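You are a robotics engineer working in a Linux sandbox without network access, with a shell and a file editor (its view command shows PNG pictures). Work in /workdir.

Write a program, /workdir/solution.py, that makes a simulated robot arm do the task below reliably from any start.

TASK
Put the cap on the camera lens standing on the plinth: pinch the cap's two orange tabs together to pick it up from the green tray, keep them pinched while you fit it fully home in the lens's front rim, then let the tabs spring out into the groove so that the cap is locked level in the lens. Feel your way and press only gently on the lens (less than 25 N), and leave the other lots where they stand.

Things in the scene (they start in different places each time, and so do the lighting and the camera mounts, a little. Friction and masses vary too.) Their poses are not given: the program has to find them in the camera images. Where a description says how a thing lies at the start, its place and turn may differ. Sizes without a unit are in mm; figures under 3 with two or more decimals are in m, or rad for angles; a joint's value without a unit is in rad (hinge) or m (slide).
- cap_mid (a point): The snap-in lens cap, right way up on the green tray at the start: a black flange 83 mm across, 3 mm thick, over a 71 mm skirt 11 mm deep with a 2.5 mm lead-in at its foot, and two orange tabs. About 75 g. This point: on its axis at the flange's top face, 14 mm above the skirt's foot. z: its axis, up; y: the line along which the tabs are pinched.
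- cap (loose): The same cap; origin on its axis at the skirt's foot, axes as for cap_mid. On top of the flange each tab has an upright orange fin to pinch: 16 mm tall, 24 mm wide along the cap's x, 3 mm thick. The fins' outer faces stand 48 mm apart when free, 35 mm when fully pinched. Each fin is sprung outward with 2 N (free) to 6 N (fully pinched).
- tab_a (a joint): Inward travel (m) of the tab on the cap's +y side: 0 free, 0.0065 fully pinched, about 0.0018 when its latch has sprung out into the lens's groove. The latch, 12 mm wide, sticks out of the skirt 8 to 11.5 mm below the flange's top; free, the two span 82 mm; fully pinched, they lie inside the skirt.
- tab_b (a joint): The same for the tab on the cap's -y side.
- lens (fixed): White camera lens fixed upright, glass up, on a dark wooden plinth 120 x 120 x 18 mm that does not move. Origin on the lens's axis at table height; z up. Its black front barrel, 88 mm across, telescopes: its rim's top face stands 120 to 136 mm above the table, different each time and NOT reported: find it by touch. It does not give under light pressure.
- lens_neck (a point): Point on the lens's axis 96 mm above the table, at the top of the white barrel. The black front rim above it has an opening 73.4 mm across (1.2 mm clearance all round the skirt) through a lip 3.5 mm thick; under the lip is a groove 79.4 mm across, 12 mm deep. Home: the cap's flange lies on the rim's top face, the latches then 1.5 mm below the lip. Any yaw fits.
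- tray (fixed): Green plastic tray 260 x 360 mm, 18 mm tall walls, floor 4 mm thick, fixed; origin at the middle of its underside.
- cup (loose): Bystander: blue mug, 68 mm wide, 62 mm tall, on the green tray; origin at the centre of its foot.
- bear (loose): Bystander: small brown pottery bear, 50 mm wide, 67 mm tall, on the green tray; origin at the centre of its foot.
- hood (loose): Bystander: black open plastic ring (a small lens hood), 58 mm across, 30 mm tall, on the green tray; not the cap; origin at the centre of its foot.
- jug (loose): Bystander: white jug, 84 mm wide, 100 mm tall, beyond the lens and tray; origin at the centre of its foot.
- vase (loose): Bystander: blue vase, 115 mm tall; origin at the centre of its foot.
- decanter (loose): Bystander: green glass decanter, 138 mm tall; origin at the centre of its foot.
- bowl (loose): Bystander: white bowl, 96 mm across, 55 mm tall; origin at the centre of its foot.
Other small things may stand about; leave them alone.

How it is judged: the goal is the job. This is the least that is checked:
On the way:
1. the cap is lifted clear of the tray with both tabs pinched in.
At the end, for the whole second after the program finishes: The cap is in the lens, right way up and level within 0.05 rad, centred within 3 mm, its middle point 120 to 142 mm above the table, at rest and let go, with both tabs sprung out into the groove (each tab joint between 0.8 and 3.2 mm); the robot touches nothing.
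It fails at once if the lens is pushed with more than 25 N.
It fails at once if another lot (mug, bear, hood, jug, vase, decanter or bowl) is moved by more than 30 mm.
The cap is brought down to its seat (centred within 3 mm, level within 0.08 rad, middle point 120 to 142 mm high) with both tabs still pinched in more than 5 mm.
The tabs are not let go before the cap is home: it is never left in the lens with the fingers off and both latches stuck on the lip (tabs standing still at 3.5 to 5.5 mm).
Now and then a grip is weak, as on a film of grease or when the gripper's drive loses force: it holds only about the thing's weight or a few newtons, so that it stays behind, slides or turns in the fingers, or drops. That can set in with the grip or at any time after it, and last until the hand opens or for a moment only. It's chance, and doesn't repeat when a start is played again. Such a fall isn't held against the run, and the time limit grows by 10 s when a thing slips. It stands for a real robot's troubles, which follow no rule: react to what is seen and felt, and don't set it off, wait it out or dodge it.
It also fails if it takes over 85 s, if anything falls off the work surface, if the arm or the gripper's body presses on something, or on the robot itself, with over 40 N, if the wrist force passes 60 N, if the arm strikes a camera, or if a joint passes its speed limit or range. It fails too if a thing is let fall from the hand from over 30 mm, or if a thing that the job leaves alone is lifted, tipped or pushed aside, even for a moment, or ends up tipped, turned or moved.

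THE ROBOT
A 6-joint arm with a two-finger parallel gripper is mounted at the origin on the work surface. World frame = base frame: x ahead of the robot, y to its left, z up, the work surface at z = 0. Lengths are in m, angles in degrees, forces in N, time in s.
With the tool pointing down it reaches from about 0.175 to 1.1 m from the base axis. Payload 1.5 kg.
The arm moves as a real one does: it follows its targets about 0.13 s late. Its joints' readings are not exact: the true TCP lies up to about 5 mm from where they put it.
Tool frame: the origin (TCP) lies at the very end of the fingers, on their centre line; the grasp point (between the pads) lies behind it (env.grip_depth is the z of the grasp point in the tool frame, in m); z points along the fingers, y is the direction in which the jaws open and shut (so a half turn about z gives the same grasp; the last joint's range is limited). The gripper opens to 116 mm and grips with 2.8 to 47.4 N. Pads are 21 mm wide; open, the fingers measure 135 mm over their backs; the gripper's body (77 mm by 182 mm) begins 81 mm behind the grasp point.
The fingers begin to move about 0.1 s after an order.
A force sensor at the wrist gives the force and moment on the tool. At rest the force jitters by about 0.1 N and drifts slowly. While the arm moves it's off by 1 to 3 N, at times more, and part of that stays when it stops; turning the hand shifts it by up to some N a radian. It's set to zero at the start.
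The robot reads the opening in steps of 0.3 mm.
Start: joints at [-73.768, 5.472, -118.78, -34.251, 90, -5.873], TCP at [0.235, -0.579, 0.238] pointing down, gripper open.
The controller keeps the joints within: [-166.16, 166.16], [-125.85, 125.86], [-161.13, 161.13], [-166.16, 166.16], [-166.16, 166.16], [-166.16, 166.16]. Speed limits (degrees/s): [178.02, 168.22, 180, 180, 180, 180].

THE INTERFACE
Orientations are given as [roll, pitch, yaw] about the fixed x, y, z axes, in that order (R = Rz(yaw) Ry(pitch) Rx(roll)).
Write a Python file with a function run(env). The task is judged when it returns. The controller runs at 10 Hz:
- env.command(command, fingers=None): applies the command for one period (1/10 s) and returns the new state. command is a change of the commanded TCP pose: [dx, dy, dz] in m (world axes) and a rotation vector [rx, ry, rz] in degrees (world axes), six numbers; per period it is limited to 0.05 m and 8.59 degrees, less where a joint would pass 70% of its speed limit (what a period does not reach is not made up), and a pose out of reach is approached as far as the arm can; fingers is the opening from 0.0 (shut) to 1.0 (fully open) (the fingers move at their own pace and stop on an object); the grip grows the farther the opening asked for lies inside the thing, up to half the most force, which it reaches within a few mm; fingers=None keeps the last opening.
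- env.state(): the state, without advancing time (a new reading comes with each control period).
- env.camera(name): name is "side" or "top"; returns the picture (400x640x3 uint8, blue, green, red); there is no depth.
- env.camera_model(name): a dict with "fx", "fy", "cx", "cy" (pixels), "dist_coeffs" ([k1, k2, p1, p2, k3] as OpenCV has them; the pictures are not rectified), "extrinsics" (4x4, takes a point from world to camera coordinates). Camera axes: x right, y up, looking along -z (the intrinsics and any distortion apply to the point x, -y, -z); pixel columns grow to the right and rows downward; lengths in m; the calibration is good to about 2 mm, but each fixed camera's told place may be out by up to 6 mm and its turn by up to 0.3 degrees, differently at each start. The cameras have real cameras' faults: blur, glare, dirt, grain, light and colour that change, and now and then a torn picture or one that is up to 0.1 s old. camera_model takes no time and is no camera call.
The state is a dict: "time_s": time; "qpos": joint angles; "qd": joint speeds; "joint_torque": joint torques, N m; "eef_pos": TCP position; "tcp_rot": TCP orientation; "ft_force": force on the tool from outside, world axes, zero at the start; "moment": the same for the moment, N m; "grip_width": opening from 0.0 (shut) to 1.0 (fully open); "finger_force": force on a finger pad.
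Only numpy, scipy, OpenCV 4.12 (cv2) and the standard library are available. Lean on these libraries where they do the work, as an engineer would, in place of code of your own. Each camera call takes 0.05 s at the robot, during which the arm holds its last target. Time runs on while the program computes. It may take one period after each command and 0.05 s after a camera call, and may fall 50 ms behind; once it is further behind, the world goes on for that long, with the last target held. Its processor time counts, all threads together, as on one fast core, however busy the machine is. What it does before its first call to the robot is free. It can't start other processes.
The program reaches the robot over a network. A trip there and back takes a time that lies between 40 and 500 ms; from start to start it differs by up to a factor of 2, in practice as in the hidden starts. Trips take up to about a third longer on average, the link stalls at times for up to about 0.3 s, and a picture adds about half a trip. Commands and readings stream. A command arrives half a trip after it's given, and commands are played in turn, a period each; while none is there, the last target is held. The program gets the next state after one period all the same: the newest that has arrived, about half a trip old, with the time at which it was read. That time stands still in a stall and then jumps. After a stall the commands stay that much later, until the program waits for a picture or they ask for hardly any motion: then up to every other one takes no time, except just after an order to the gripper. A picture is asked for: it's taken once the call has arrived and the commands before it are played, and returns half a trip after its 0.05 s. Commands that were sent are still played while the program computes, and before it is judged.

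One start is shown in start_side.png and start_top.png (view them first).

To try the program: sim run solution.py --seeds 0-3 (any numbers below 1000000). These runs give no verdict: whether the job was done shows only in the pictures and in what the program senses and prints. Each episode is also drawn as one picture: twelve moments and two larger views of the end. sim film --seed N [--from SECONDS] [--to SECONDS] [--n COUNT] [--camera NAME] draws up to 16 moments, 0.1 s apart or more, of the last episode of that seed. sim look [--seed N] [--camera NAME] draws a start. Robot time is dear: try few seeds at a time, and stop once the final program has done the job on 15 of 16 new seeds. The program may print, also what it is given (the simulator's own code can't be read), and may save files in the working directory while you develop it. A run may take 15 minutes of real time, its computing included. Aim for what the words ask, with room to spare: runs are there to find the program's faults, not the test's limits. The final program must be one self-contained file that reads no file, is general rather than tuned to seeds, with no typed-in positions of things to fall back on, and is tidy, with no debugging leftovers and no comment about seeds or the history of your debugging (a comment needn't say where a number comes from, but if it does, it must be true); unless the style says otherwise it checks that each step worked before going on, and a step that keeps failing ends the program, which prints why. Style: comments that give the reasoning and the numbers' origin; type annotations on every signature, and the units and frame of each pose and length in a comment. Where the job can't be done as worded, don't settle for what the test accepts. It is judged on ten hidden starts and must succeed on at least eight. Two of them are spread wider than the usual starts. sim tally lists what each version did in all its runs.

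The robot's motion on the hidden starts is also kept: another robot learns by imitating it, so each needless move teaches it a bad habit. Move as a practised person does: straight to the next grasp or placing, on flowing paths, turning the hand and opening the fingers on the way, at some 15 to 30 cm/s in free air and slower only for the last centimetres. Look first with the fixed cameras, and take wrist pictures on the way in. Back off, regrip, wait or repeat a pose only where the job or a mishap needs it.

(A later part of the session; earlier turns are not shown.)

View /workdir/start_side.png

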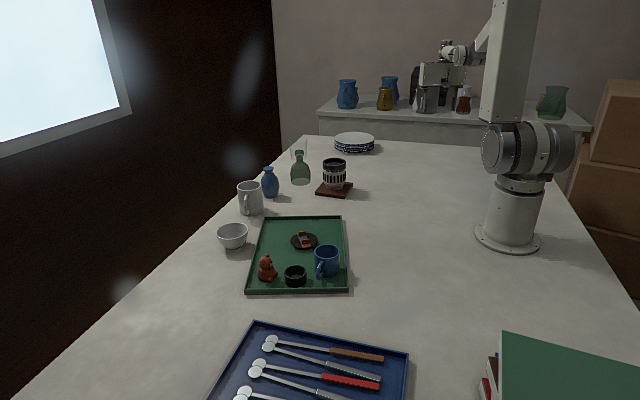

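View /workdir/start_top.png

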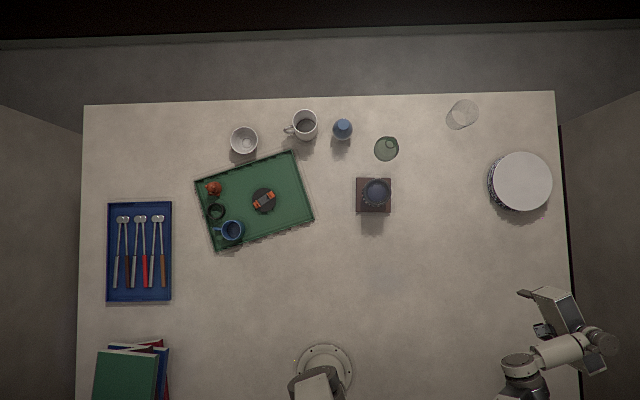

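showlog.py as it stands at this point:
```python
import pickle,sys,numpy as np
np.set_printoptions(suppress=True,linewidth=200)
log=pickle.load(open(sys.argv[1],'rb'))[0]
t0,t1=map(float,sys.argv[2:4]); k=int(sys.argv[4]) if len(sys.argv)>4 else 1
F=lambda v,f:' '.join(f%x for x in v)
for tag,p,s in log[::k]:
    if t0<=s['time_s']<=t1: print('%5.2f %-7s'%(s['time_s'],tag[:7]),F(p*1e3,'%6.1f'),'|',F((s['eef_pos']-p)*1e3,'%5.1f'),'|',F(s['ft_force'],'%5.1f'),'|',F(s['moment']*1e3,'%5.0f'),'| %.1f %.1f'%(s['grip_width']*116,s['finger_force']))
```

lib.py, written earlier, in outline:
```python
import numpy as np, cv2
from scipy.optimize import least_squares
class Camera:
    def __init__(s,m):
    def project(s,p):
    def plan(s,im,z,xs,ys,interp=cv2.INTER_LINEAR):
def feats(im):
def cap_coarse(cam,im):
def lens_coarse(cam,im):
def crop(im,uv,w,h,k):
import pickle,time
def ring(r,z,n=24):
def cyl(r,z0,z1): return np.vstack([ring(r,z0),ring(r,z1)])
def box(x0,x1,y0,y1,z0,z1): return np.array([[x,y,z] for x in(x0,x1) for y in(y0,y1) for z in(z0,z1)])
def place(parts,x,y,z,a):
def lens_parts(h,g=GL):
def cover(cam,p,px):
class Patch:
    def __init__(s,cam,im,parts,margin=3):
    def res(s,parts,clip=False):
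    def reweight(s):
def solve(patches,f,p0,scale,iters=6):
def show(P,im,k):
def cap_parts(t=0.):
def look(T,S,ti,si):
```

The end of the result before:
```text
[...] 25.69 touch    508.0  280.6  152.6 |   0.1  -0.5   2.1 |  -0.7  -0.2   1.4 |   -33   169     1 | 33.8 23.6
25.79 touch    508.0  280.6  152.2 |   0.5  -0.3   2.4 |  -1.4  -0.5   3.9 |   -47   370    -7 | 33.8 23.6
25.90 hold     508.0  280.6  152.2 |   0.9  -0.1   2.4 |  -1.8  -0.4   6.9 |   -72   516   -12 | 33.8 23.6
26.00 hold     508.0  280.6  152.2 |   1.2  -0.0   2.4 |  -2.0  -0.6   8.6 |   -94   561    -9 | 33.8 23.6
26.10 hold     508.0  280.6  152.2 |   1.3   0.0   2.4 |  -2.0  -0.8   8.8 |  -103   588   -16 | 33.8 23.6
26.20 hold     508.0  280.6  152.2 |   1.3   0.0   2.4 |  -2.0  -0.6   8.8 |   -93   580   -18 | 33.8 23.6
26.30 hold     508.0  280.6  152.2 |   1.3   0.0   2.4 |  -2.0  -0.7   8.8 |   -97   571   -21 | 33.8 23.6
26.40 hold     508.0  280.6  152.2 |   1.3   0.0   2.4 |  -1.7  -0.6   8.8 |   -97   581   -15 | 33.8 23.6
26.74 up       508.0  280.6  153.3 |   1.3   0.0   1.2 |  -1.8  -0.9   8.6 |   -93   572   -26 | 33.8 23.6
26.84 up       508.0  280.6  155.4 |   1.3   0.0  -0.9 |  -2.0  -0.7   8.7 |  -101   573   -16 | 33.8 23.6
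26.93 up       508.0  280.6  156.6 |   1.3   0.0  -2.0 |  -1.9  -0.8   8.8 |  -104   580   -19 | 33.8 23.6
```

```bash
cd /workdir; python3 showlog.py data/exp.pkl 27 40; python3 -c "
from lib import *
import pickle
log,ims,p,q=pickle.load(open('data/exp.pkl','rb')); d=pickle.load(open('data/s1.pkl','rb')); T=Camera(d['top']);S=Camera(d['side'])
print(log[-1][2]); print([l[2]['tcp_rot'].round(2) for l in log[190:205:3]])
o=[]
for k,im in ims.items():
  C=T if k in('liftt','hovert') else S
  P=np.array([q[0],q[1],.03 if k=='touch' else .18]) if k in('touch','lift','liftt') else np.array([p[0],p[1],.15])
  o.append(crop(im,C.project(P),100,100,5))
cv2.imwrite('pics/all.png',np.vstack([np.hstack(o[i:i+3]) for i in (0,3,6)]))
"
```

View /workdir/pics/all.png

View /workdir/pics/film_27_1.png

```text
27.04 shift    511.1  280.6  156.6 |  -1.8   0.0  -2.0 |  -1.9  -0.8   8.8 |   -95   573   -18 | 33.8 23.6
27.14 shift    516.9  280.6  156.6 |  -7.6   0.0  -2.0 |   0.1   0.1   7.7 |    88    74    -1 | 33.8 23.7
27.24 shift    520.0  280.6  156.6 | -10.5  -0.2  -1.8 |  -1.0   0.4   1.2 |    97   168   -18 | 33.8 23.6
27.34 shift    520.0  280.6  156.6 |  -7.4  -0.8  -0.8 |  -0.5  -0.1  -0.8 |    10    29    -1 | 33.8 23.6
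27.44 shift    520.0  280.6  156.6 |  -2.1  -0.6   0.4 |  -0.4   0.1  -0.7 |    17   -17   -17 | 33.8 23.6
27.54 shift    520.0  280.6  156.6 |   0.4  -0.4   0.9 |   0.1  -0.1  -0.6 |    20   -16   -14 | 33.8 23.6
27.64 shift    520.0  280.6  156.6 |   0.3  -0.5   0.7 |  -0.4  -0.1  -1.0 |    12    13     3 | 33.8 23.6
27.74 shift    520.0  280.6  156.6 |   0.2  -0.5   0.7 |  -0.6  -0.2  -0.4 |    14    11    -9 | 33.8 23.6
27.84 touch    520.0  280.6  156.2 |   0.1  -0.5   1.0 |  -0.5  -0.1  -0.7 |    11     9    -2 | 33.8 23.6
27.94 touch    520.0  280.6  155.8 |   0.1  -0.6   1.4 |  -0.4   0.1  -0.7 |     7    14    -9 | 33.8 23.6
28.04 touch    520.0  280.6  155.4 |   0.1  -0.6   1.8 |  -0.5  -0.0  -0.7 |    16     1   -10 | 33.8 23.6
28.14 touch    520.0  280.6  155.0 |   0.1  -0.6   2.2 |  -0.4  -0.3  -0.7 |    16    17    -5 | 33.8 23.6
28.24 touch    520.0  280.6  154.6 |  -0.0  -0.6   2.0 |  -0.5  -0.2  -0.7 |    17     7    -5 | 33.8 23.6
28.33 touch    520.0  280.6  154.2 |  -0.1  -0.8   1.8 |  -0.1  -0.5  -0.8 |    15     8    -5 | 33.8 23.6
28.44 touch    520.0  280.6  153.8 |  -0.3  -0.8   1.5 |  -0.2  -0.3  -0.6 |     9     3    -6 | 33.8 23.6
28.54 touch    520.0  280.6  153.4 |  -0.1  -0.8   1.6 |  -0.4  -0.7  -0.6 |    12     2     6 | 33.8 23.6
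28.64 touch    520.0  280.6  153.0 |   0.4  -0.5   2.1 |  -0.2  -0.5  -0.8 |    22     7    -6 | 33.8 23.6
28.74 touch    520.0  280.6  152.6 |   0.7  -0.4   2.3 |  -0.5   0.0  -0.6 |    12     3   -16 | 33.8 23.6
28.84 touch    520.0  280.6  152.2 |   1.0  -0.3   2.6 |  -0.7  -0.3   0.7 |    -9   114    -1 | 33.8 23.6
28.94 touch    520.0  280.6  151.8 |   1.3  -0.2   2.9 |  -0.9  -0.3   2.0 |   -17   227    -9 | 33.8 23.6
29.04 touch    520.0  280.6  151.4 |   1.6  -0.0   3.2 |  -1.2  -0.2   3.4 |   -21   345   -19 | 33.8 23.6
29.14 hold     520.0  280.6  151.4 |   1.8   0.1   3.1 |  -1.4  -0.1   4.8 |   -28   430   -15 | 33.8 23.6
29.24 hold     520.0  280.6  151.4 |   2.0   0.1   2.9 |  -1.9   0.3   6.6 |   -33   623   -24 | 33.8 23.7
29.34 hold     520.0  280.6  151.4 |   2.1   0.2   2.8 |  -2.4  -0.1   7.2 |   -22   713   -25 | 33.8 23.7
29.44 hold     520.0  280.6  151.4 |   2.1   0.2   2.8 |  -2.1  -0.0   7.1 |   -28   677   -26 | 33.8 23.7
29.54 hold     520.0  280.6  151.4 |   2.1   0.2   2.8 |  -2.0  -0.2   7.3 |   -39   678   -20 | 33.8 23.7
29.63 hold     520.0  280.6  151.4 |   2.1   0.2   2.8 |  -1.9  -0.2   7.3 |   -34   659   -31 | 33.8 23.7
29.98 up       520.0  280.6  152.7 |   2.1   0.2   1.5 |  -2.1  -0.2   7.0 |   -38   677   -24 | 33.8 23.7
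30.08 up       520.0  280.6  155.2 |   2.1   0.2  -1.0 |  -2.3   0.0   7.3 |   -34   673   -32 | 33.8 23.7
30.18 up       520.0  280.6  156.6 |   2.1   0.2  -2.4 |  -2.1   0.1   7.2 |   -34   672   -24 | 33.8 23.7
{'time_s': 30.175, 'qpos': array([  22.10198299,    9.75408113, -126.73966093,  -46.69719076,
         89.94592502,  122.08915905]), 'qd': array([ 0.02181099,  0.05403457, -0.01893185,  0.08256424,  0.01269726,
        0.02551183]), 'joint_torque': array([ -2.916287  , -17.49873746,   9.5941524 ,  -2.40925005,
        -0.83475696,  -0.47803204]), 'eef_pos': array([0.5221233 , 0.28077718, 0.15418318]), 'tcp_rot': array([-1.79798907e+02,  6.22662892e-02, -9.99871628e+01]), 'ft_force': array([-2.09984903,  0.13089582,  7.1901219 ]), 'moment': array([-0.03447554,  0.67205556, -0.02410846]), 'finger_force': 23.659700453281403, 'grip_width': 0.2913635580072401}
[array([-1.7988e+02, -1.0000e-02, -1.0027e+02]), array([-1.7994e+02, -4.0000e-02, -9.9970e+01]), array([-1.7999e+02, -8.0000e-02, -9.9980e+01]), array([ 1.7997e+02, -1.1000e-01, -9.9970e+01]), array([ 1.7995e+02, -1.2000e-01, -9.9970e+01])]
```

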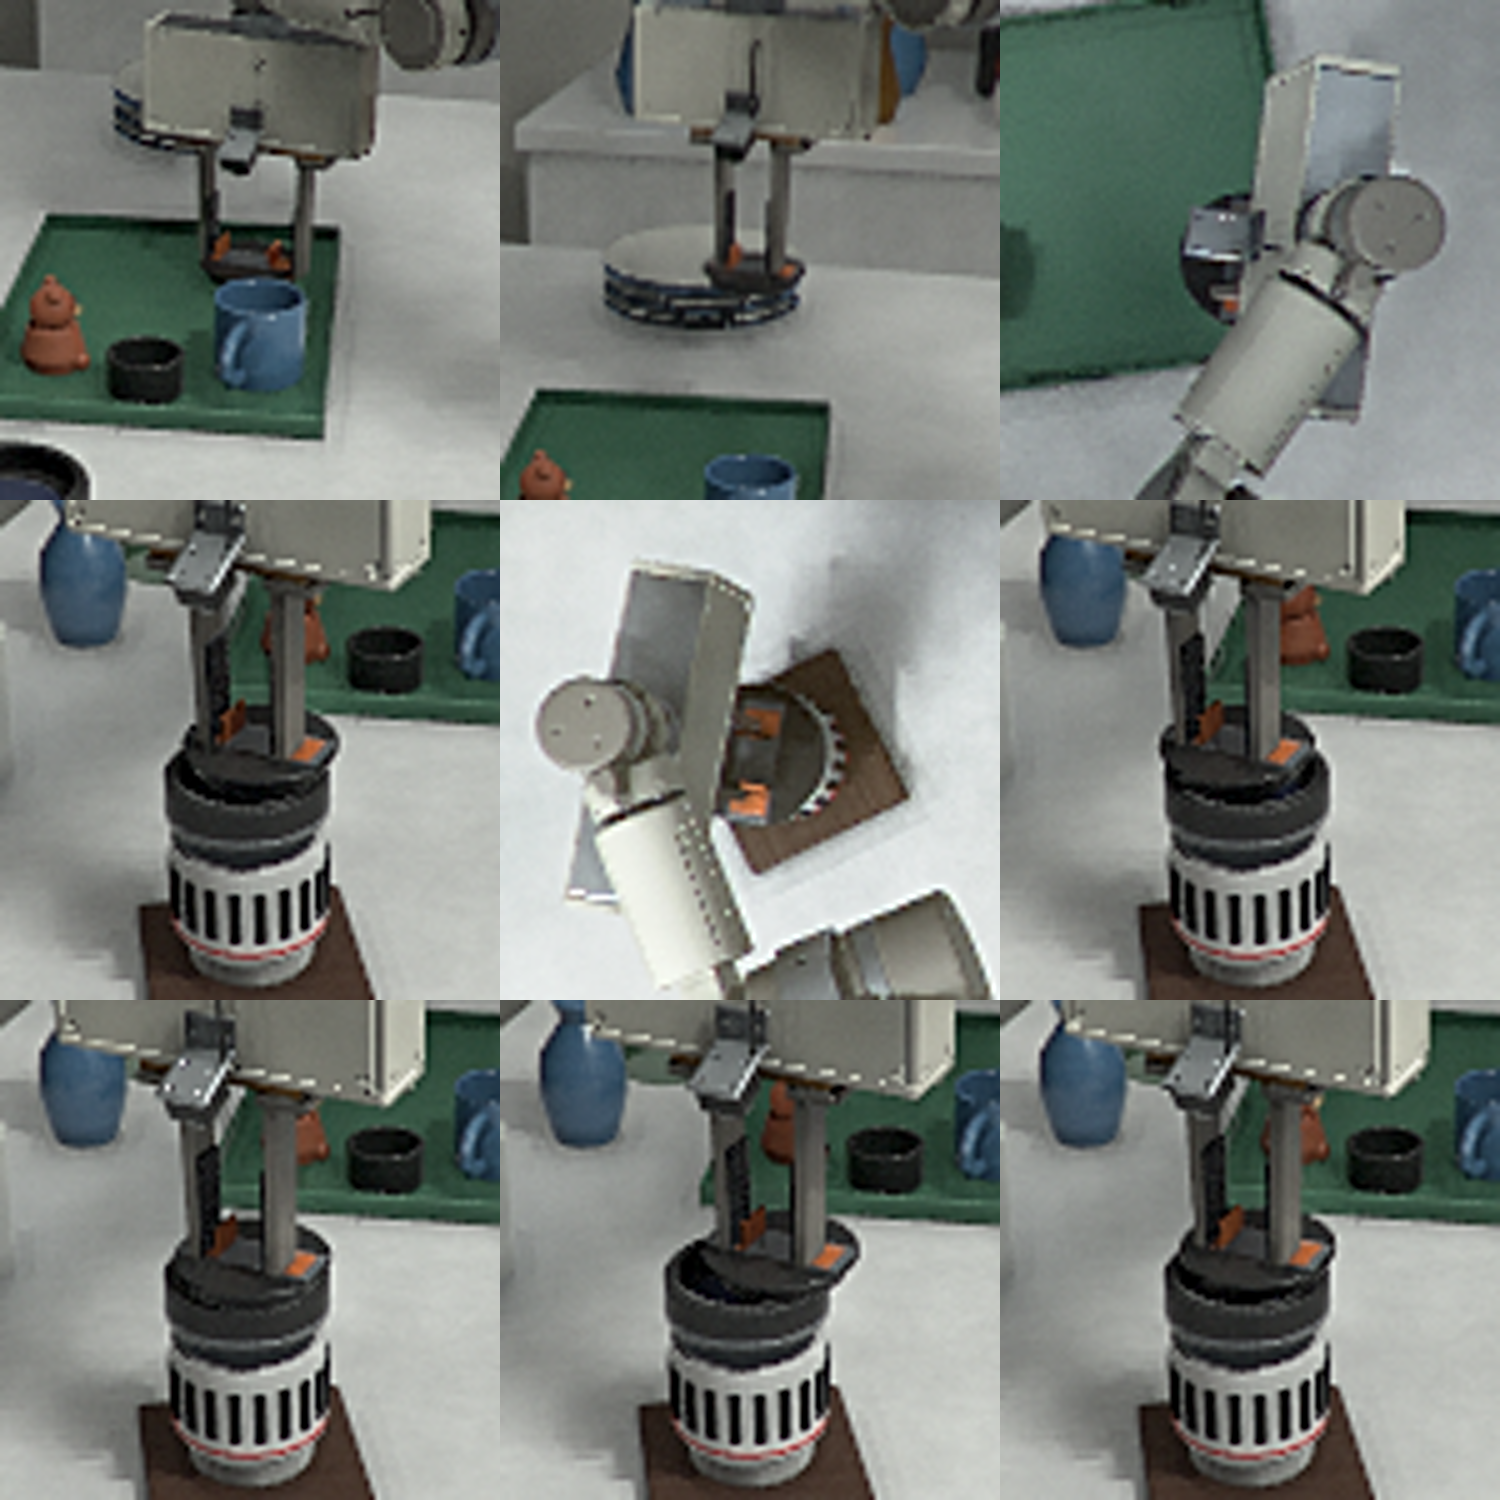

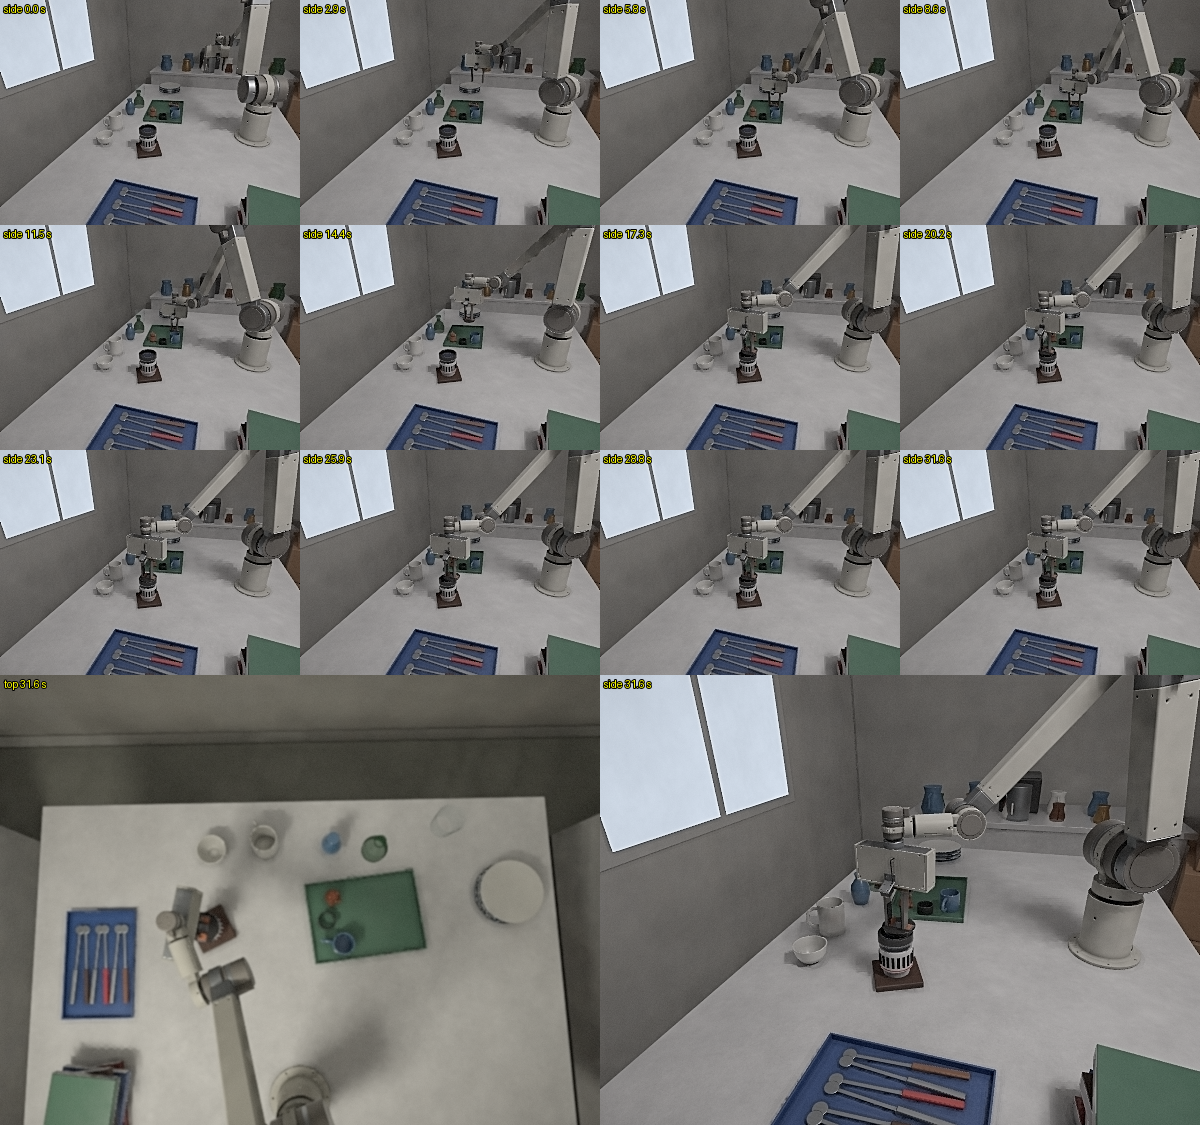

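```bash
cd /workdir; cat > solution.py <<'E'
"""Pinch the lens cap, lift it from the tray and lock it in the lens.

The fixed cameras place the cap and the lens to within some millimetres, which is
more than the fit allows, so the last millimetres are found with the wrist sensor.

Units: lengths in m, forces in N, moments in N m, times in s, angles in rad.
Frame: world (= robot base) unless a comment says otherwise.
"""
from collections.abc import Callable
from dataclasses import dataclass
from typing import Any

import cv2
import numpy as np
from scipy.spatial.transform import Rotation

Array = np.ndarray
UP = np.array([0.0, 0.0, 1.0])

# Sizes from the task description (m).
TRAY_FLOOR = 0.004
FLANGE_RADIUS = 0.0415
FLANGE_TOP = 0.014            # above the skirt's foot
SKIRT_DEPTH = 0.011
FIN_HEIGHT = 0.016
FIN_FREE = 0.024              # from the cap's axis to a free fin's outer face
RIM_MIN, RIM_MAX = 0.120, 0.136
FULL_OPENING = 0.116
PERIOD = 0.1                  # s

# Measured on this robot and this cap (m).
SLIDER_TOP = 0.016            # the tabs' flat part, above the skirt's foot
SENSOR_HEIGHT = 0.225         # the point about which moments are given, above the TCP

# Finger openings (m).
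OPEN_APPROACH = 0.076         # 14 mm beside each fin, for the camera's and the arm's errors
OPEN_NARROW = 0.053           # just outside the free fins, over the sliders
OPEN_PINCH = 0.024            # far enough inside the pinched fins (35 mm) for the full grip
OPEN_CHECK = 0.046            # between latched fins (44.4 mm) and free fins (48 mm)
OPEN_LEAVE = 0.064

CRUISE_SPEED = 0.28           # m/s
ACCELERATION = 0.6            # m/s^2
TURN_SPEED = np.radians(70)   # rad/s, mean
FEEL_STEP = 0.0005            # m a period; the arm is about 4 N/mm stiff and reacts 0.4 s late
TOUCH_FORCE = 1.8             # N, well over the sensor's jitter in slow motion
MAX_ATTEMPTS = 4


class StepFailed(Exception):
    """A step did not work; the message says why."""


class CapLost(StepFailed):
    """The cap is no longer between the fingers."""


class BadHold(StepFailed):
    """The cap is still in the hand, but has to be put down and gripped anew."""


# ---------------------------------------------------------------- vision

class Camera:
    """A fixed camera with its calibration."""

    def __init__(self, env: Any, name: str) -> None:
        model = env.camera_model(name)
        self.env, self.name = env, name
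        self.matrix = np.array([[model["fx"], 0, model["cx"]], [0, model["fy"], model["cy"]], [0, 0, 1.0]])
        self.distortion = np.asarray(model["dist_coeffs"], float)
        # World to OpenCV's camera frame (y down, looking along +z).
        pose = np.diag([1.0, -1.0, -1.0, 1.0]) @ np.asarray(model["extrinsics"])
        self.rotation, self.translation = pose[:3, :3], pose[:3, 3]
        self.centre = -self.rotation.T @ self.translation  # m, world

    def picture(self) -> Array:
        return self.env.camera(self.name)

    def project(self, points: Array) -> Array:
        """Pixels (column, row) of world points (N x 3, m)."""
        local = points @ self.rotation.T + self.translation
        return cv2.projectPoints(local, np.zeros(3), np.zeros(3), self.matrix, self.distortion)[0][:, 0]
E
cat > t.py <<'E'
from lib import *
import pickle,time
def ncc_cap(cam,im,z):
    P=cam.plan(im,z,xs,ys).astype(np.float32); b,g,r=cv2.split(P)
    ch=[(r-g)*1.5,(b+g+r)/3]
    n=11; X,Y=np.meshgrid(*[np.arange(-n*3-1,n*3+2)*G/3]*2); sh=lambda a:cv2.resize(a.astype(np.float32),(2*n+1,)*2,interpolation=cv2.INTER_AREA)
    M=sh(np.hypot(X,Y)<.040); M/=M.sum(); fl=lambda a,k:cv2.filter2D(a,-1,k)
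    var=sum(fl(c*c,M)-fl(c,M)**2 for c in ch)+25; best=(-1,)
    for a in np.radians(np.arange(0,180,15)):
        u=X*np.cos(a)+Y*np.sin(a); v=-X*np.sin(a)+Y*np.cos(a)
        T=np.zeros(X.shape+(2,),np.float32); T[:]=(3,40)
        T[(abs(u)<.012)&(abs(v)<.04)]=(100,90); T[(abs(u)<.012)&(abs(v)<.021)]=(3,85)
        T=sh(T); T-=(T*M[...,None]).sum((0,1)); T/=np.sqrt((T*T*M[...,None]).sum())
        S=sum(fl(c,T[...,k]*M) for k,c in enumerate(ch))/np.sqrt(var); _,m,_,l=cv2.minMaxLoc(S)
        if m>best[0]:
            S2=S.copy(); cv2.circle(S2,l,15,-1,-1); best=(m,xs[l[0]],ys[l[1]],a)
        S2=S.copy(); sec=max(locals().get('sec',0),0)
        A=S if a==0 else np.maximum(A,S)
    l=cv2.minMaxLoc(A)[3]; cv2.circle(A,l,15,-1,-1)
    return best+(A.max(),)
for i in range(24):
    d=pickle.load(open(f'data/s{i}.pkl','rb')); T=Camera(d['top']); t=time.time()
    print(i,np.round(ncc_cap(T,d['top_im'],.02),3),round(time.time()-t,2))
import timeit
P=np.random.rand(60000,3)+1; print(timeit.timeit(lambda:cv2.projectPoints(P,np.zeros(3),np.zeros(3),T.K,T.dist),number=1))
P=P[:48]; print(timeit.timeit(lambda:cv2.projectPoints(P,np.zeros(3),np.zeros(3),T.K,T.dist),number=1000))
E
python3 t.py
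```

```text
0 [0.834 0.514 0.108 2.356 0.518] 0.06
1 [ 0.876  0.506 -0.308  1.309  0.507] 0.06
2 [0.854 0.478 0.132 1.833 0.523] 0.07
3 [ 0.86   0.45  -0.348  1.047  0.539] 0.07
4 [0.912 0.558 0.216 2.356 0.556] 0.07
5 [ 0.903  0.478 -0.224  0.524  0.537] 0.06
6 [0.884 0.446 0.272 0.262 0.556] 0.06
7 [ 0.865  0.442 -0.204  2.094  0.565] 0.06
8 [0.887 0.526 0.164 0.262 0.568] 0.06
9 [ 0.795  0.542 -0.324  1.047  0.511] 0.06
10 [0.889 0.522 0.104 0.524 0.563] 0.06
11 [0.909 0.426 0.056 2.094 0.56 ] 0.06
12 [ 0.831  0.498 -0.132  0.785  0.517] 0.06
13 [ 0.873  0.59  -0.204  0.262  0.515] 0.06
14 [ 0.804  0.554 -0.14   0.785  0.522] 0.06
15 [0.911 0.382 0.228 2.618 0.548] 0.06
16 [ 0.837  0.526 -0.324  1.833  0.548] 0.06
17 [0.868 0.482 0.168 0.785 0.541] 0.06
18 [ 0.855  0.37  -0.304  0.     0.538] 0.06
19 [ 0.905  0.454 -0.296  1.047  0.502] 0.06
20 [ 0.795  0.602 -0.332  2.88   0.537] 0.06
21 [0.951 0.582 0.152 2.88  0.552] 0.06
22 [ 0.899  0.538 -0.284  2.094  0.588] 0.06
23 [0.929 0.578 0.136 0.785 0.592] 0.07
0.020677326999987145
0.02643051000001151
```

```bash
cd /workdir; cat >> solution.py <<'E'

    def plan(self, picture: Array, height: float) -> Array:
        """The picture redrawn over the search grid, as if everything lay at this height (m)."""
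        points = np.stack([GRID_X, GRID_Y, np.full_like(GRID_X, height)], -1)
        pixels = self.project(points.reshape(-1, 3)).reshape(*GRID_X.shape, 2).astype(np.float32)
        return cv2.remap(picture, pixels, None, cv2.INTER_LINEAR, borderMode=cv2.BORDER_REPLICATE).astype(np.float32)


# The part of the table that is searched (m, world), in cells about one top-camera pixel wide.
CELL = 0.004
GRID_X, GRID_Y = np.meshgrid(np.arange(0.15, 0.90, CELL), np.arange(-0.60, 0.60, CELL))


def match(plan: Array, paint: Callable[[Array, Array], Array], radius: float, yaws: Array) -> tuple[Array, Array]:
    """Best normalised correlation, and its yaw, of a round template at every grid cell.

    paint(u, v) gives the template's (blue, green, red) at points in its own frame (m);
    radius (m) bounds it. Each channel's mean is removed, so colour casts and haze cancel.
    """
    def channels(bgr: Array) -> Array:
        blue, green, red = cv2.split(bgr.astype(np.float32))
        return cv2.merge([1.5 * (red - green), (blue + green + red) / 3])

    def shrink(fine: Array) -> Array:
        return cv2.resize(fine.astype(np.float32), (2 * half + 1,) * 2, interpolation=cv2.INTER_AREA)

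    half = int(np.ceil(radius / CELL))
    x, y = np.meshgrid(*[np.arange(-3 * half - 1, 3 * half + 2) * CELL / 3] * 2)
    window = shrink(np.hypot(x, y) < radius)
    window /= window.sum()
    image = channels(plan)
    variance = (cv2.filter2D(image ** 2, -1, window) - cv2.filter2D(image, -1, window) ** 2).sum(-1)
    scores = []
    for yaw in yaws:
        template = shrink(channels(paint(x * np.cos(yaw) + y * np.sin(yaw), y * np.cos(yaw) - x * np.sin(yaw))))
        template -= np.tensordot(window, template, 2)
        template /= np.sqrt(np.tensordot(window, template ** 2, 2).sum())
        scores.append(sum(cv2.filter2D(image[..., k], -1, template[..., k] * window) for k in range(2)))
    # The added variance keeps grain on bare surfaces from scoring.
    return np.max(scores, 0) / np.sqrt(variance + 25.0), yaws[np.argmax(scores, 0)]


def paint_cap(u: Array, v: Array) -> Array:
    """The cap from above (cap frame, m): black, with a grey guide between two orange tabs."""
    bgr = np.full((*u.shape, 3), 40.0)
    bgr[(abs(u) < 0.012) & (abs(v) < 0.040)] = 50, 75, 145
    bgr[(abs(u) < 0.012) & (abs(v) < 0.021)] = 85
    return bgr


def paint_plinth(u: Array, v: Array) -> Array:
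    """The plinth from above (lens frame, m): a brown square on the pale table, dark in the middle."""
    bgr = np.full((*u.shape, 3), 140.0)
    bgr[(abs(u) < 0.06) & (abs(v) < 0.06)] = 25, 35, 70
    bgr[np.hypot(u, v) < 0.048] = 40
    return bgr


def ring(radius: float, *heights: float) -> Array:
    """Points (m) on level circles about the z axis."""
    angles = np.linspace(0, 2 * np.pi, 24, endpoint=False)
    return np.array([[radius * np.cos(a), radius * np.sin(a), z] for z in heights for a in angles])


def box(half_x: float, ys: tuple[float, ...], zs: tuple[float, ...]) -> Array:
    """Corners (m) of a box centred in x."""
    return np.array([[x, y, z] for x in (-half_x, half_x) for y in ys for z in zs])


def placed(parts: list[Array], origin: Array, yaw: float) -> list[Array]:
    """Parts moved from their own frame to a world pose (m, rad)."""
    turn = Rotation.from_euler("z", yaw).as_matrix()
    return [part @ turn.T + origin for part in parts]


def lens_parts(rim: float) -> list[Array]:
    """Convex parts of the lens (lens frame, m), back to front, for a rim height (m).

    Sizes that the description does not give were fitted to pictures of the lens.
    """
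    return [box(0.06, (-0.06, 0.06), (0.0, 0.018)), box(0.06, (-0.06, 0.06), (0.018,)),
            ring(0.034, 0.018, 0.0385), ring(0.0435, 0.0385, 0.082), ring(0.0415, 0.082, 0.090),
            ring(0.040, 0.096, rim - 0.020), ring(0.044, rim - 0.020, rim), ring(0.044, rim),
            ring(0.0367, rim), ring(0.029, rim - 0.012)]


def cap_parts() -> list[Array]:
    """Convex parts of the free cap (cap frame, m), back to front: flange, guide, sliders, fins."""
    parts = [ring(FLANGE_RADIUS, SKIRT_DEPTH, FLANGE_TOP), box(0.0115, (-FIN_FREE, FIN_FREE), (FLANGE_TOP,))]
    for inner, outer, top in ((FIN_FREE, 0.040, SLIDER_TOP), (FIN_FREE - 0.003, FIN_FREE, FLANGE_TOP + FIN_HEIGHT)):
        parts += [box(0.012, (side * inner, side * outer), (FLANGE_TOP, top)) for side in (1, -1)]
    return parts


class Patch:
    """The pixels round a thing, to be explained by flat-coloured convex parts."""

    def __init__(self, camera: Camera, picture: Array, parts: list[Array], recessed: bool = False) -> None:
        """parts: world points (m). recessed: the last part shows only through the one before it."""
        mask = np.zeros(picture.shape[:2], np.uint8)
        cv2.fillConvexPoly(mask, cv2.convexHull(np.round(camera.project(np.vstack(parts))).astype(np.int32)), 1)
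        rows, columns = np.nonzero(cv2.dilate(mask, np.ones((9, 9), np.uint8)))
        if len(rows) < 100:
            raise StepFailed(f"the thing lies outside the {camera.name} picture")
        self.camera, self.recessed = camera, recessed
        self.pixels = np.stack([columns, rows]).astype(np.float32)
        self.colours = picture[rows, columns].astype(float)
        self.ramps = ((self.pixels - self.pixels.mean(1, keepdims=True)) / 20.0).T
        self.weights = np.ones((len(rows), 1))

    def coverage(self, part: Array) -> Array:
        """The share of each pixel that a part covers, with an edge 1.3 pixels soft."""
        hull = cv2.convexHull(self.camera.project(part).astype(np.float32))[:, 0]
        normals = (np.roll(hull, -1, 0) - hull)[:, ::-1] * np.float32([1, -1])
        normals /= np.linalg.norm(normals, axis=1, keepdims=True) + 1e-9
        distance = (normals @ self.pixels - (normals * hull).sum(1, keepdims=True)).max(0)
        return np.clip(0.5 - distance / 1.3, 0, 1)

    def residual(self, parts: list[Array]) -> Array:
        """Weighted colour errors, with the parts' colours and the shading solved for."""
        covers = [self.coverage(part) for part in parts]
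        if self.recessed:
            covers[-1] = np.minimum(covers[-1], covers[-2])
        behind, shares = np.ones(len(self.colours)), []
        for cover in reversed(covers):
            shares.append(cover * behind)
            behind = behind * (1 - cover)
        basis = np.column_stack([*shares, behind, self.ramps, self.ramps * behind[:, None]])
        weighted = basis * self.weights ** 2
        colours = np.linalg.solve(weighted.T @ basis + 1e-3 * np.eye(basis.shape[1]), weighted.T @ self.colours)
        return (basis @ colours - self.colours) * self.weights

    def discount_outliers(self, parts: list[Array]) -> None:
        """Cauchy weights, against shadows, highlights and things in the background."""
        error = np.linalg.norm(self.residual(parts) / self.weights, axis=1, keepdims=True)
        self.weights = 1 / np.sqrt(1 + (error / (3 * np.median(error) + 1e-6)) ** 2)


def fit(views: list[tuple[Camera, Array]], model: Callable[[Array], list[list[Array]]],
        guess: Array, scale: Array, recessed: bool = False) -> Array:
    """Parameters for which model(parameters), one list of parts a view, best explains the pictures.

    scale: the change of each parameter that moves the outline by about 1 mm.
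    """
    def residual(step: Array) -> Array:
        return np.concatenate([p.residual(parts).ravel() for p, parts in zip(patches, model(guess + step * scale))])

    def jacobian(step: Array) -> Array:
        return approx_fprime(step, residual, 0.3)

    for _ in range(2):
        patches = [Patch(*view, parts, recessed) for view, parts in zip(views, model(guess))]
        for patch, parts in zip(patches, model(guess)):
            patch.discount_outliers(parts)
        guess = guess + scale * least_squares(residual, np.zeros(len(guess)), jacobian, x_scale=8.0, max_nfev=6).x
    return guess


@dataclass
class Lens:
    xy: Array      # the axis (m, world)
    rim: float     # the rim's top face above the table, as seen (m)
    shift: Array   # what to add to places seen by the top camera alone (m, world x and y)


@dataclass
class Cap:
    foot: Array    # the middle of the skirt's foot (m, world)
    yaw: float     # of the cap's x axis (rad, world), up to a half turn


def find_lens(top: Camera, top_picture: Array, side: Camera, side_picture: Array) -> Lens:
    score, yaws = match(top.plan(top_picture, 0.018), paint_plinth, 0.09, np.radians(np.arange(0, 90, 15)))
    cell = np.unravel_index(score.argmax(), score.shape)
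    if score[cell] < 0.5:
        raise StepFailed("no plinth in the top picture")

    # Each camera gets its own x and y, as their calibrations differ; yaw and rim height are shared.
    def model(p: Array) -> list[list[Array]]:
        return [placed(lens_parts(p[5]), np.append(xy, 0.0), p[4]) for xy in (p[0:2], p[2:4])]

    guess = np.array([GRID_X[cell], GRID_Y[cell]] * 2 + [yaws[cell], (RIM_MIN + RIM_MAX) / 2])
    p = fit([(top, top_picture), (side, side_picture)], model, guess, np.array([1, 1, 1, 1, 20, 1]) * 1e-3, True)
    if np.linalg.norm(p[0:2] - p[2:4]) > 0.035 or not RIM_MIN - 0.006 < p[5] < RIM_MAX + 0.006:
        raise StepFailed("the two cameras disagree about the lens")

    # A camera errs across its line of sight only, so each view is weighted across that line.
    weights = []
    for camera in (top, side):
        ray = np.append(p[0:2], 0.06) - camera.centre
        weights.append((np.eye(3) - np.outer(ray, ray) / (ray @ ray))[:2, :2])
    xy = np.linalg.solve(weights[0] + weights[1], weights[0] @ p[0:2] + weights[1] @ p[2:4])
    return Lens(xy, float(np.clip(p[5], RIM_MIN, RIM_MAX)), xy - p[0:2])


def find_cap(top: Camera, picture: Array, lens: Lens) -> Cap:
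    """The upright cap, on the tray or the table or, after a slip, on top of the lens."""
    def search(height: float, allowed: Array) -> tuple[float, Array, float]:
        score, yaws = match(top.plan(picture, height + SLIDER_TOP), paint_cap, 0.040, np.radians(np.arange(0, 180, 15)))
        cell = np.unravel_index(np.where(allowed, score, -1).argmax(), score.shape)
        return score[cell], np.array([GRID_X[cell], GRID_Y[cell], yaws[cell]]), height

    from_lens = np.hypot(GRID_X - lens.xy[0], GRID_Y - lens.xy[1])
    score, guess, height = max(search(TRAY_FLOOR, from_lens > 0.075), search(lens.rim, from_lens < 0.035),
                               key=lambda found: found[0])
    if score < 0.65:  # the cap scores about 0.8 or more, other things up to 0.6
        raise StepFailed("no upright cap in the top picture")
    parts = cap_parts()
    p = fit([(top, picture)], lambda p: [placed(parts, np.append(p[:2], height), p[2])],
            guess, np.array([1, 1, 30]) * 1e-3)
    return Cap(np.append(p[:2] + lens.shift, height), p[2])


# ---------------------------------------------------------------- motion

def rounded(corners: list[Array], radii: list[float]) -> Array:
    """A dense path (m, world) along a polyline whose inner corners are rounded over these lengths (m)."""
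    path = [corners[0][None]]
    t = np.linspace(0, 1, 20)[:, None]
    for before, corner, after, radius in zip(corners, corners[1:], corners[2:], radii):
        ends = []
        for other in (before, after):
            length = np.linalg.norm(other - corner) + 1e-9
            # A leg with a corner at each end gives half its length to each.
            room = length if other is corners[0] or other is corners[-1] else length / 2
            ends.append(corner + (other - corner) * min(radius, room) / length)
        path.append((1 - t) ** 2 * ends[0] + 2 * t * (1 - t) * corner + t ** 2 * ends[1])
    return np.vstack([*path, corners[-1]])


class Arm:
    """The commanded pose, always pointing straight down, and the readings so far."""

    def __init__(self, env: Any) -> None:
        self.env = env
        self.states = [env.state()]
        self.target = self.position.copy()  # commanded TCP (m, world)
        self.attitude = Rotation.from_euler("xyz", self.states[-1]["tcp_rot"], degrees=True)
        self.yaw = np.radians(self.states[-1]["tcp_rot"][2])

    @property
    def position(self) -> Array:
        """Measured TCP (m, world)."""
        return np.asarray(self.states[-1]["eef_pos"])

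    @property
    def opening(self) -> float:
        """Measured distance between the pads (m)."""
        return self.states[-1]["grip_width"] * FULL_OPENING

    @property
    def fresh(self) -> bool:
        """False while the link stalls and the last reading is repeated."""
        return self.states[-1]["time_s"] > self.states[-2]["time_s"]

    def recent(self, key: str, count: int) -> Array:
        """The last readings of one entry of the state, oldest first."""
        return np.array([state[key] for state in self.states[-count:]])

    def wrench(self, count: int) -> Array:
        """Force (N) and moment (N m) in world axes, averaged over the last readings."""
        return np.append(self.recent("ft_force", count).mean(0), self.recent("moment", count).mean(0))

    def step(self, move: Array = np.zeros(3), yaw: float | None = None, opening: float | None = None) -> None:
        """One period: shift the target (m, world), turn to a yaw (rad), order an opening (m)."""
        self.yaw = self.yaw if yaw is None else yaw
        attitude = Rotation.from_euler("xyz", [np.pi, 0.0, self.yaw])
        command = np.append(move, (attitude * self.attitude.inv()).as_rotvec(degrees=True))
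        self.states.append(self.env.command(command, None if opening is None else opening / FULL_OPENING))
        self.target, self.attitude = self.target + move, attitude

    def travel(self, corners: list[Array], radii: list[float], yaw: float | None = None,
               opening: float | None = None, watch: Callable[[], None] | None = None) -> None:
        """One flowing move through corners (m, world), turning on the way; watch runs every period."""
        path = rounded([self.target, *corners], radii)
        along = np.append(0.0, np.cumsum(np.linalg.norm(np.diff(path, axis=0), axis=1)))
        first_yaw, turn = self.yaw, 0.0 if yaw is None else yaw - self.yaw
        ramp = min(CRUISE_SPEED, np.sqrt(along[-1] * ACCELERATION)) / ACCELERATION + 1e-6
        duration = max(along[-1] / (ramp * ACCELERATION) + ramp, abs(turn) / TURN_SPEED / 0.8, PERIOD)
        count = int(np.ceil(duration / PERIOD))
        times = (np.arange(count) + 0.5) / count * duration
        progress = np.cumsum(np.minimum(np.minimum(times, duration - times), ramp))
        for k, share in enumerate(progress / progress[-1], 1):
            point = np.array([np.interp(share * along[-1], along, path[:, axis]) for axis in range(3)])
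            turned = min(1.0, k / count / 0.8)  # the turn is over before the last descent
            self.step(point - self.target, first_yaw + turn * turned ** 2 * (3 - 2 * turned), opening)
            if watch is not None:
                watch()

    def set_fingers(self, opening: float) -> None:
        """Order an opening (m) and wait until the fingers have moved and stopped."""
        start, ordered = self.opening, self.states[-1]["time_s"]
        while (elapsed := self.states[-1]["time_s"] - ordered) < 1.5:
            self.step(opening=opening)
            still = self.fresh and np.ptp(self.recent("grip_width", 2)) * FULL_OPENING < 0.0004
            if still and (abs(self.opening - start) > 0.001 or elapsed > 0.8):
                return


# ---------------------------------------------------------------- the job

def grasp_yaw(arm: Arm, cap: Cap, lens: Lens) -> float:
    """The nearest hand yaw (rad) across the tabs that can be kept all the way to the lens.

    Keeping it makes the error along the cap's x the same at the cap and at the lens, so it cancels.
    """
    bearings = np.arctan2([cap.foot[1], lens.xy[1]], [cap.foot[0], lens.xy[0]])
    options = cap.yaw + np.pi * np.arange(-3, 4)
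    # Pointing down, the last joint stands at about the bearing less the yaw; its range is 166 degrees.
    options = [yaw for yaw in options if np.abs(bearings - yaw).max() < np.radians(150)]
    return min(options, key=lambda yaw: abs(yaw - arm.yaw))


def check_hold(arm: Arm) -> None:
    """Fully pinched fins read 34 mm; less is an empty hand, more a grip too weak for the springs."""
    openings = arm.recent("grip_width", 3) * FULL_OPENING
    if openings[-1] < 0.030:
        raise CapLost("the cap is not between the fingers")
    if openings.min() > 0.0365:
        raise BadHold("the tabs are not fully pinched")


def feel_down(arm: Arm, lowest: float, narrow_at: float = -np.inf) -> None:
    """Go down slowly until something is touched, narrowing the fingers below a TCP height (m)."""
    rest = np.median(arm.recent("ft_force", 10)[:, 2])
    touching = 0
    while touching < 1:
        if arm.position[2] < lowest:
            raise CapLost("nothing was felt where the cap should be")
        lag = arm.position[2] - arm.target[2]
        arm.step(-UP * FEEL_STEP * arm.fresh, opening=OPEN_NARROW if arm.position[2] < narrow_at else None)
        touching = arm.wrench(1)[2] - rest > TOUCH_FORCE and lag < 0.006


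def pick(arm: Arm, cap: Cap, lens: Lens) -> float:
    """Pinch the cap; returns the TCP's height above the skirt's foot (m).

    The fingertips are set down on the sliders first: that deepest grip keeps the cap
    level in the hand, and it cannot ride up in the fingers when it is pressed.
    """
    sliders = cap.foot + UP * SLIDER_TOP
    above = np.append(cap.foot[:2], lens.rim + 0.045)
    arm.travel([above, sliders + UP * 0.007], [0.08], grasp_yaw(arm, cap, lens), OPEN_APPROACH)
    feel_down(arm, sliders[2] - 0.012, sliders[2] + 0.0075)
    arm.step(UP * 0.002, opening=OPEN_PINCH)
    arm.set_fingers(OPEN_PINCH)
    check_hold(arm)
    return arm.position[2] - cap.foot[2]


def carry(arm: Arm, lens: Lens, reach: float) -> None:
    """Arc over to just above the rim; reach is the TCP's height above the skirt's foot (m)."""
    hover = np.append(lens.xy, lens.rim + reach + 0.008)
    height = hover[2] + 0.030
    arm.travel([np.append(arm.target[:2], height), np.append(lens.xy, height), hover], [0.08, 0.05],
               watch=lambda: check_hold(arm))


def contact_point(wrench: Array) -> Array:
    """Where (m, world x and y from the tool's axis) a wrench acts at the level of the skirt's foot."""
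    force, moment = wrench[:3], wrench[3:]
    lever = SENSOR_HEIGHT + SLIDER_TOP
    return np.array([-moment[1] - lever * force[0], moment[0] - lever * force[1]]) / force[2]


def seat(arm: Arm, lens: Lens, reach: float) -> None:
    """Lower the pinched cap until its flange lies on the rim."""
    while arm.position[2] - arm.target[2] > 0.003:
        arm.step(-UP * FEEL_STEP * arm.fresh)
    free = [arm.wrench(1)]
    touched = engaged = False
    away = np.zeros(2)
    pressed = 0
    for _ in range(150):
        check_hold(arm)
        if not arm.fresh:
            arm.step()
            continue
        wrench = arm.wrench(1) - np.mean(free[-6:], 0)
        press, sideways = wrench[2], wrench[:2]
        touched = touched or press > 1.0
        if not touched:
            free.append(arm.wrench(1))
        depth = lens.rim + reach - arm.position[2]
        move = UP * np.clip(0.00015 * (press - 4.5), -FEEL_STEP, 0.001)
        pushed = np.linalg.norm(sideways)
        inside = depth > 0.006
        if press > TOUCH_FORCE or pushed > 2.5:
            if pushed > max(2.5, 0.7 * press):
                engaged = engaged or pushed > 5
                move[:2] = sideways / pushed * min(0.0001 * pushed, 0.0006)
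            elif not inside and not engaged:
                away = 0.5 * away - contact_point(wrench)
                move[:2] = 0.0006 * away / np.linalg.norm(away)
        home = (inside or engaged) and press > 4 and pushed < 0.6 * press
        pressed = pressed + 1 if home else 0
        if pressed >= 4 and np.ptp(arm.recent("eef_pos", 3)[:, 2]) < 0.0004:
            return
        if depth > SKIRT_DEPTH + 0.010:
            raise StepFailed("the lens's rim was not felt")
        arm.step(move)
    raise BadHold("the cap does not go home")


def release(arm: Arm) -> bool:
    """Ease the tabs out; True if they stop in the groove, short of the fingers."""
    arm.set_fingers(OPEN_CHECK)
    arm.step()
    return arm.recent("finger_force", 2).mean() < 1.0


def run(env: Any) -> None:
    top, side = Camera(env, "top"), Camera(env, "side")
    picture = top.picture()
    lens = find_lens(top, picture, side, side.picture())
    cap = find_cap(top, picture, lens)
    print(lens, cap)
    arm = Arm(env)
    reach = pick(arm, cap, lens)
    carry(arm, lens, reach)
    seat(arm, lens, reach)
    print("home", ((arm.position - np.append(lens.xy, lens.rim + reach)) * 1e3).round(1), reach, np.degrees(arm.yaw))
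    print(release(arm))
    arm.travel([arm.target + UP * 0.06], [], opening=OPEN_LEAVE)
E
sed -i 's/^from scipy.spatial/from scipy.optimize import approx_fprime, least_squares\nfrom scipy.spatial/' solution.py
cat > offline.py <<'E'
import pickle,time,numpy as np,solution as S
np.set_printoptions(suppress=True,linewidth=200)
class E:
    def __init__(s,d): s.d=d
    def camera_model(s,n): return s.d[n]
for i in range(24):
    d=pickle.load(open(f'data/s{i}.pkl','rb')); e=E(d); T=S.Camera(e,'top'); D=S.Camera(e,'side'); t=time.time()
    sc,_=S.match(T.plan(d['top_im'],.018),S.paint_plinth,.09,np.radians(np.arange(0,90,15))); c=np.unravel_index(sc.argmax(),sc.shape); far=np.hypot(S.GRID_X-S.GRID_X[c],S.GRID_Y-S.GRID_Y[c])>.08; t=time.time()
    l=S.find_lens(T,d['top_im'],D,d['side_im']); c=S.find_cap(T,d['top_im'],l)
    print(i,'%.2f %.2f'%(sc.max(),sc[far].max()),((l.xy-l.shift)*1e3).round(1),(l.shift*1e3).round(1),round(l.rim*1e3,1),((c.foot[:2]-l.shift)*1e3).round(1),round(c.yaw,2),round(time.time()-t,2))
E
OMP_NUM_THREADS=1 python3 offline.py
cat > wrap.py <<'E'

# ---- dev wrapper
import pickle, time as _t, traceback, sys as _s
_run = run
class _Env:
    def __init__(s, env): s.env=env; s.log=[]; s.ims=[]; s.p=None
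    def state(s):
        st=s.env.state()
        if s.p is None: s.p=st['eef_pos'].copy()
        return st
    def camera_model(s,n): return s.env.camera_model(n)
    def camera(s,n):
        im=s.env.camera(n); s.ims.append((n,len(s.log),im)); return im
    def command(s,c,f=None):
        st=s.env.command(c,f); s.p=s.p+np.asarray(c[:3])
        fr=_s._getframe(2)
        while fr.f_code.co_name in('travel',): fr=fr.f_back
        s.log.append((fr.f_code.co_name,s.p.copy(),st)); return st
def run(env):
    e=_Env(env)
    try: _run(e)
    except Exception: print(traceback.format_exc())
    f='data/r_%d.pkl'%(_t.time()*1e6); print('LOG',f)
    pickle.dump((e.log,e.ims,{n:env.camera_model(n) for n in('top','side')}),open(f,'wb'))
E
cat > go.sh <<'E'
cat solution.py ${2:-/dev/null} wrap.py > dev.py
sim run dev.py --seeds $1 > out.log
awk '/^seed [0-9]+:/{s=$2; sub(":","",s)} /LOG/{system("mv "$2" data/run"s".pkl")}' out.log
grep -v -e LOG -e printed: out.log | sed 's/peaks (.*limit)://'
E

```

```text
0 0.80 0.47 [ 576.2 -279.4] [-2.8  1. ] 136.0 [512.9 107. ] 2.3 0.52
1 0.78 0.69 [520.3 280.4] [ 1.3 -1.1] 130.3 [ 505.7 -309. ] 1.39 0.52
2 0.77 0.53 [ 597. -191.] [1.2 1.4] 127.5 [476.9 132.7] 1.93 0.49
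3 0.71 0.54 [416.3 289.1] [0.  0.3] 129.0 [ 450.5 -347.8] 0.95 0.46
4 0.78 0.55 [ 572.8 -296.1] [3.5 2. ] 132.5 [558.9 215.9] 2.32 0.48
5 0.85 0.54 [566.9 100.6] [0.5 0.1] 129.5 [ 479.2 -224. ] 0.57 0.44
6 0.74 0.55 [ 608.3 -294.3] [-0.1 -0.5] 132.7 [447.  272.6] 0.25 0.47
7 0.81 0.55 [566.1 203.1] [2.5 2. ] 132.9 [ 444.1 -202.4] 2.1 0.44
8 0.80 0.57 [ 423.9 -236.8] [-1.6 -1.3] 130.9 [526.  165.1] 0.32 0.44
9 0.73 0.51 [577.9 285.1] [-1.5  0.4] 128.3 [ 543.6 -325.7] 1.18 0.5
10 0.74 0.56 [ 429.7 -287.8] [0.2 1.7] 129.9 [523.  103.3] 0.59 0.47
11 0.81 0.56 [ 390.2 -295.4] [6.1 0.1] 121.6 [425.2  56.2] 2.14 0.47
12 0.76 0.53 [591.  297.6] [0.8 0.9] 128.7 [ 496.2 -130.3] 0.7 0.5
13 0.66 0.53 [576.6 338.2] [-2.4 -1.2] 126.4 [ 591.  -206.1] 0.29 0.5
14 0.79 0.62 [580.1 201.5] [2.2 1.2] 127.0 [ 552.2 -138.9] 0.9 0.5
15 0.81 0.61 [617.6 -82.1] [-1.  1.] 128.7 [380.6 227.9] 2.57 0.47
16 0.79 0.63 [554.1 172.4] [3.  1.8] 127.7 [ 525.3 -325.2] 1.75 0.51
17 0.79 0.55 [ 560.8 -226.9] [ 2.8 -0.9] 124.5 [481.  166.6] 0.74 0.47
18 0.80 0.55 [584.8 177. ] [0.1 2.2] 135.0 [ 369.6 -302.4] 0.1 0.49
19 0.75 0.57 [398.5 285. ] [0.4 1.1] 133.5 [ 452.9 -295.9] 1.05 0.51
20 0.84 0.60 [439.3  60.1] [2.6 0.7] 125.4 [ 601.2 -329.5] 2.75 0.45
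21 0.78 0.54 [ 564.  -270.8] [-4.8 -0.3] 135.2 [582.2 151.4] 2.9 0.47
22 0.72 0.57 [536.4 355.2] [-0.2  0.5] 121.5 [ 537.3 -284.8] 2.05 0.51
23 0.78 0.54 [ 493.  -215.1] [1.1 1. ] 132.6 [578.2 135.5] 0.83 0.49
```

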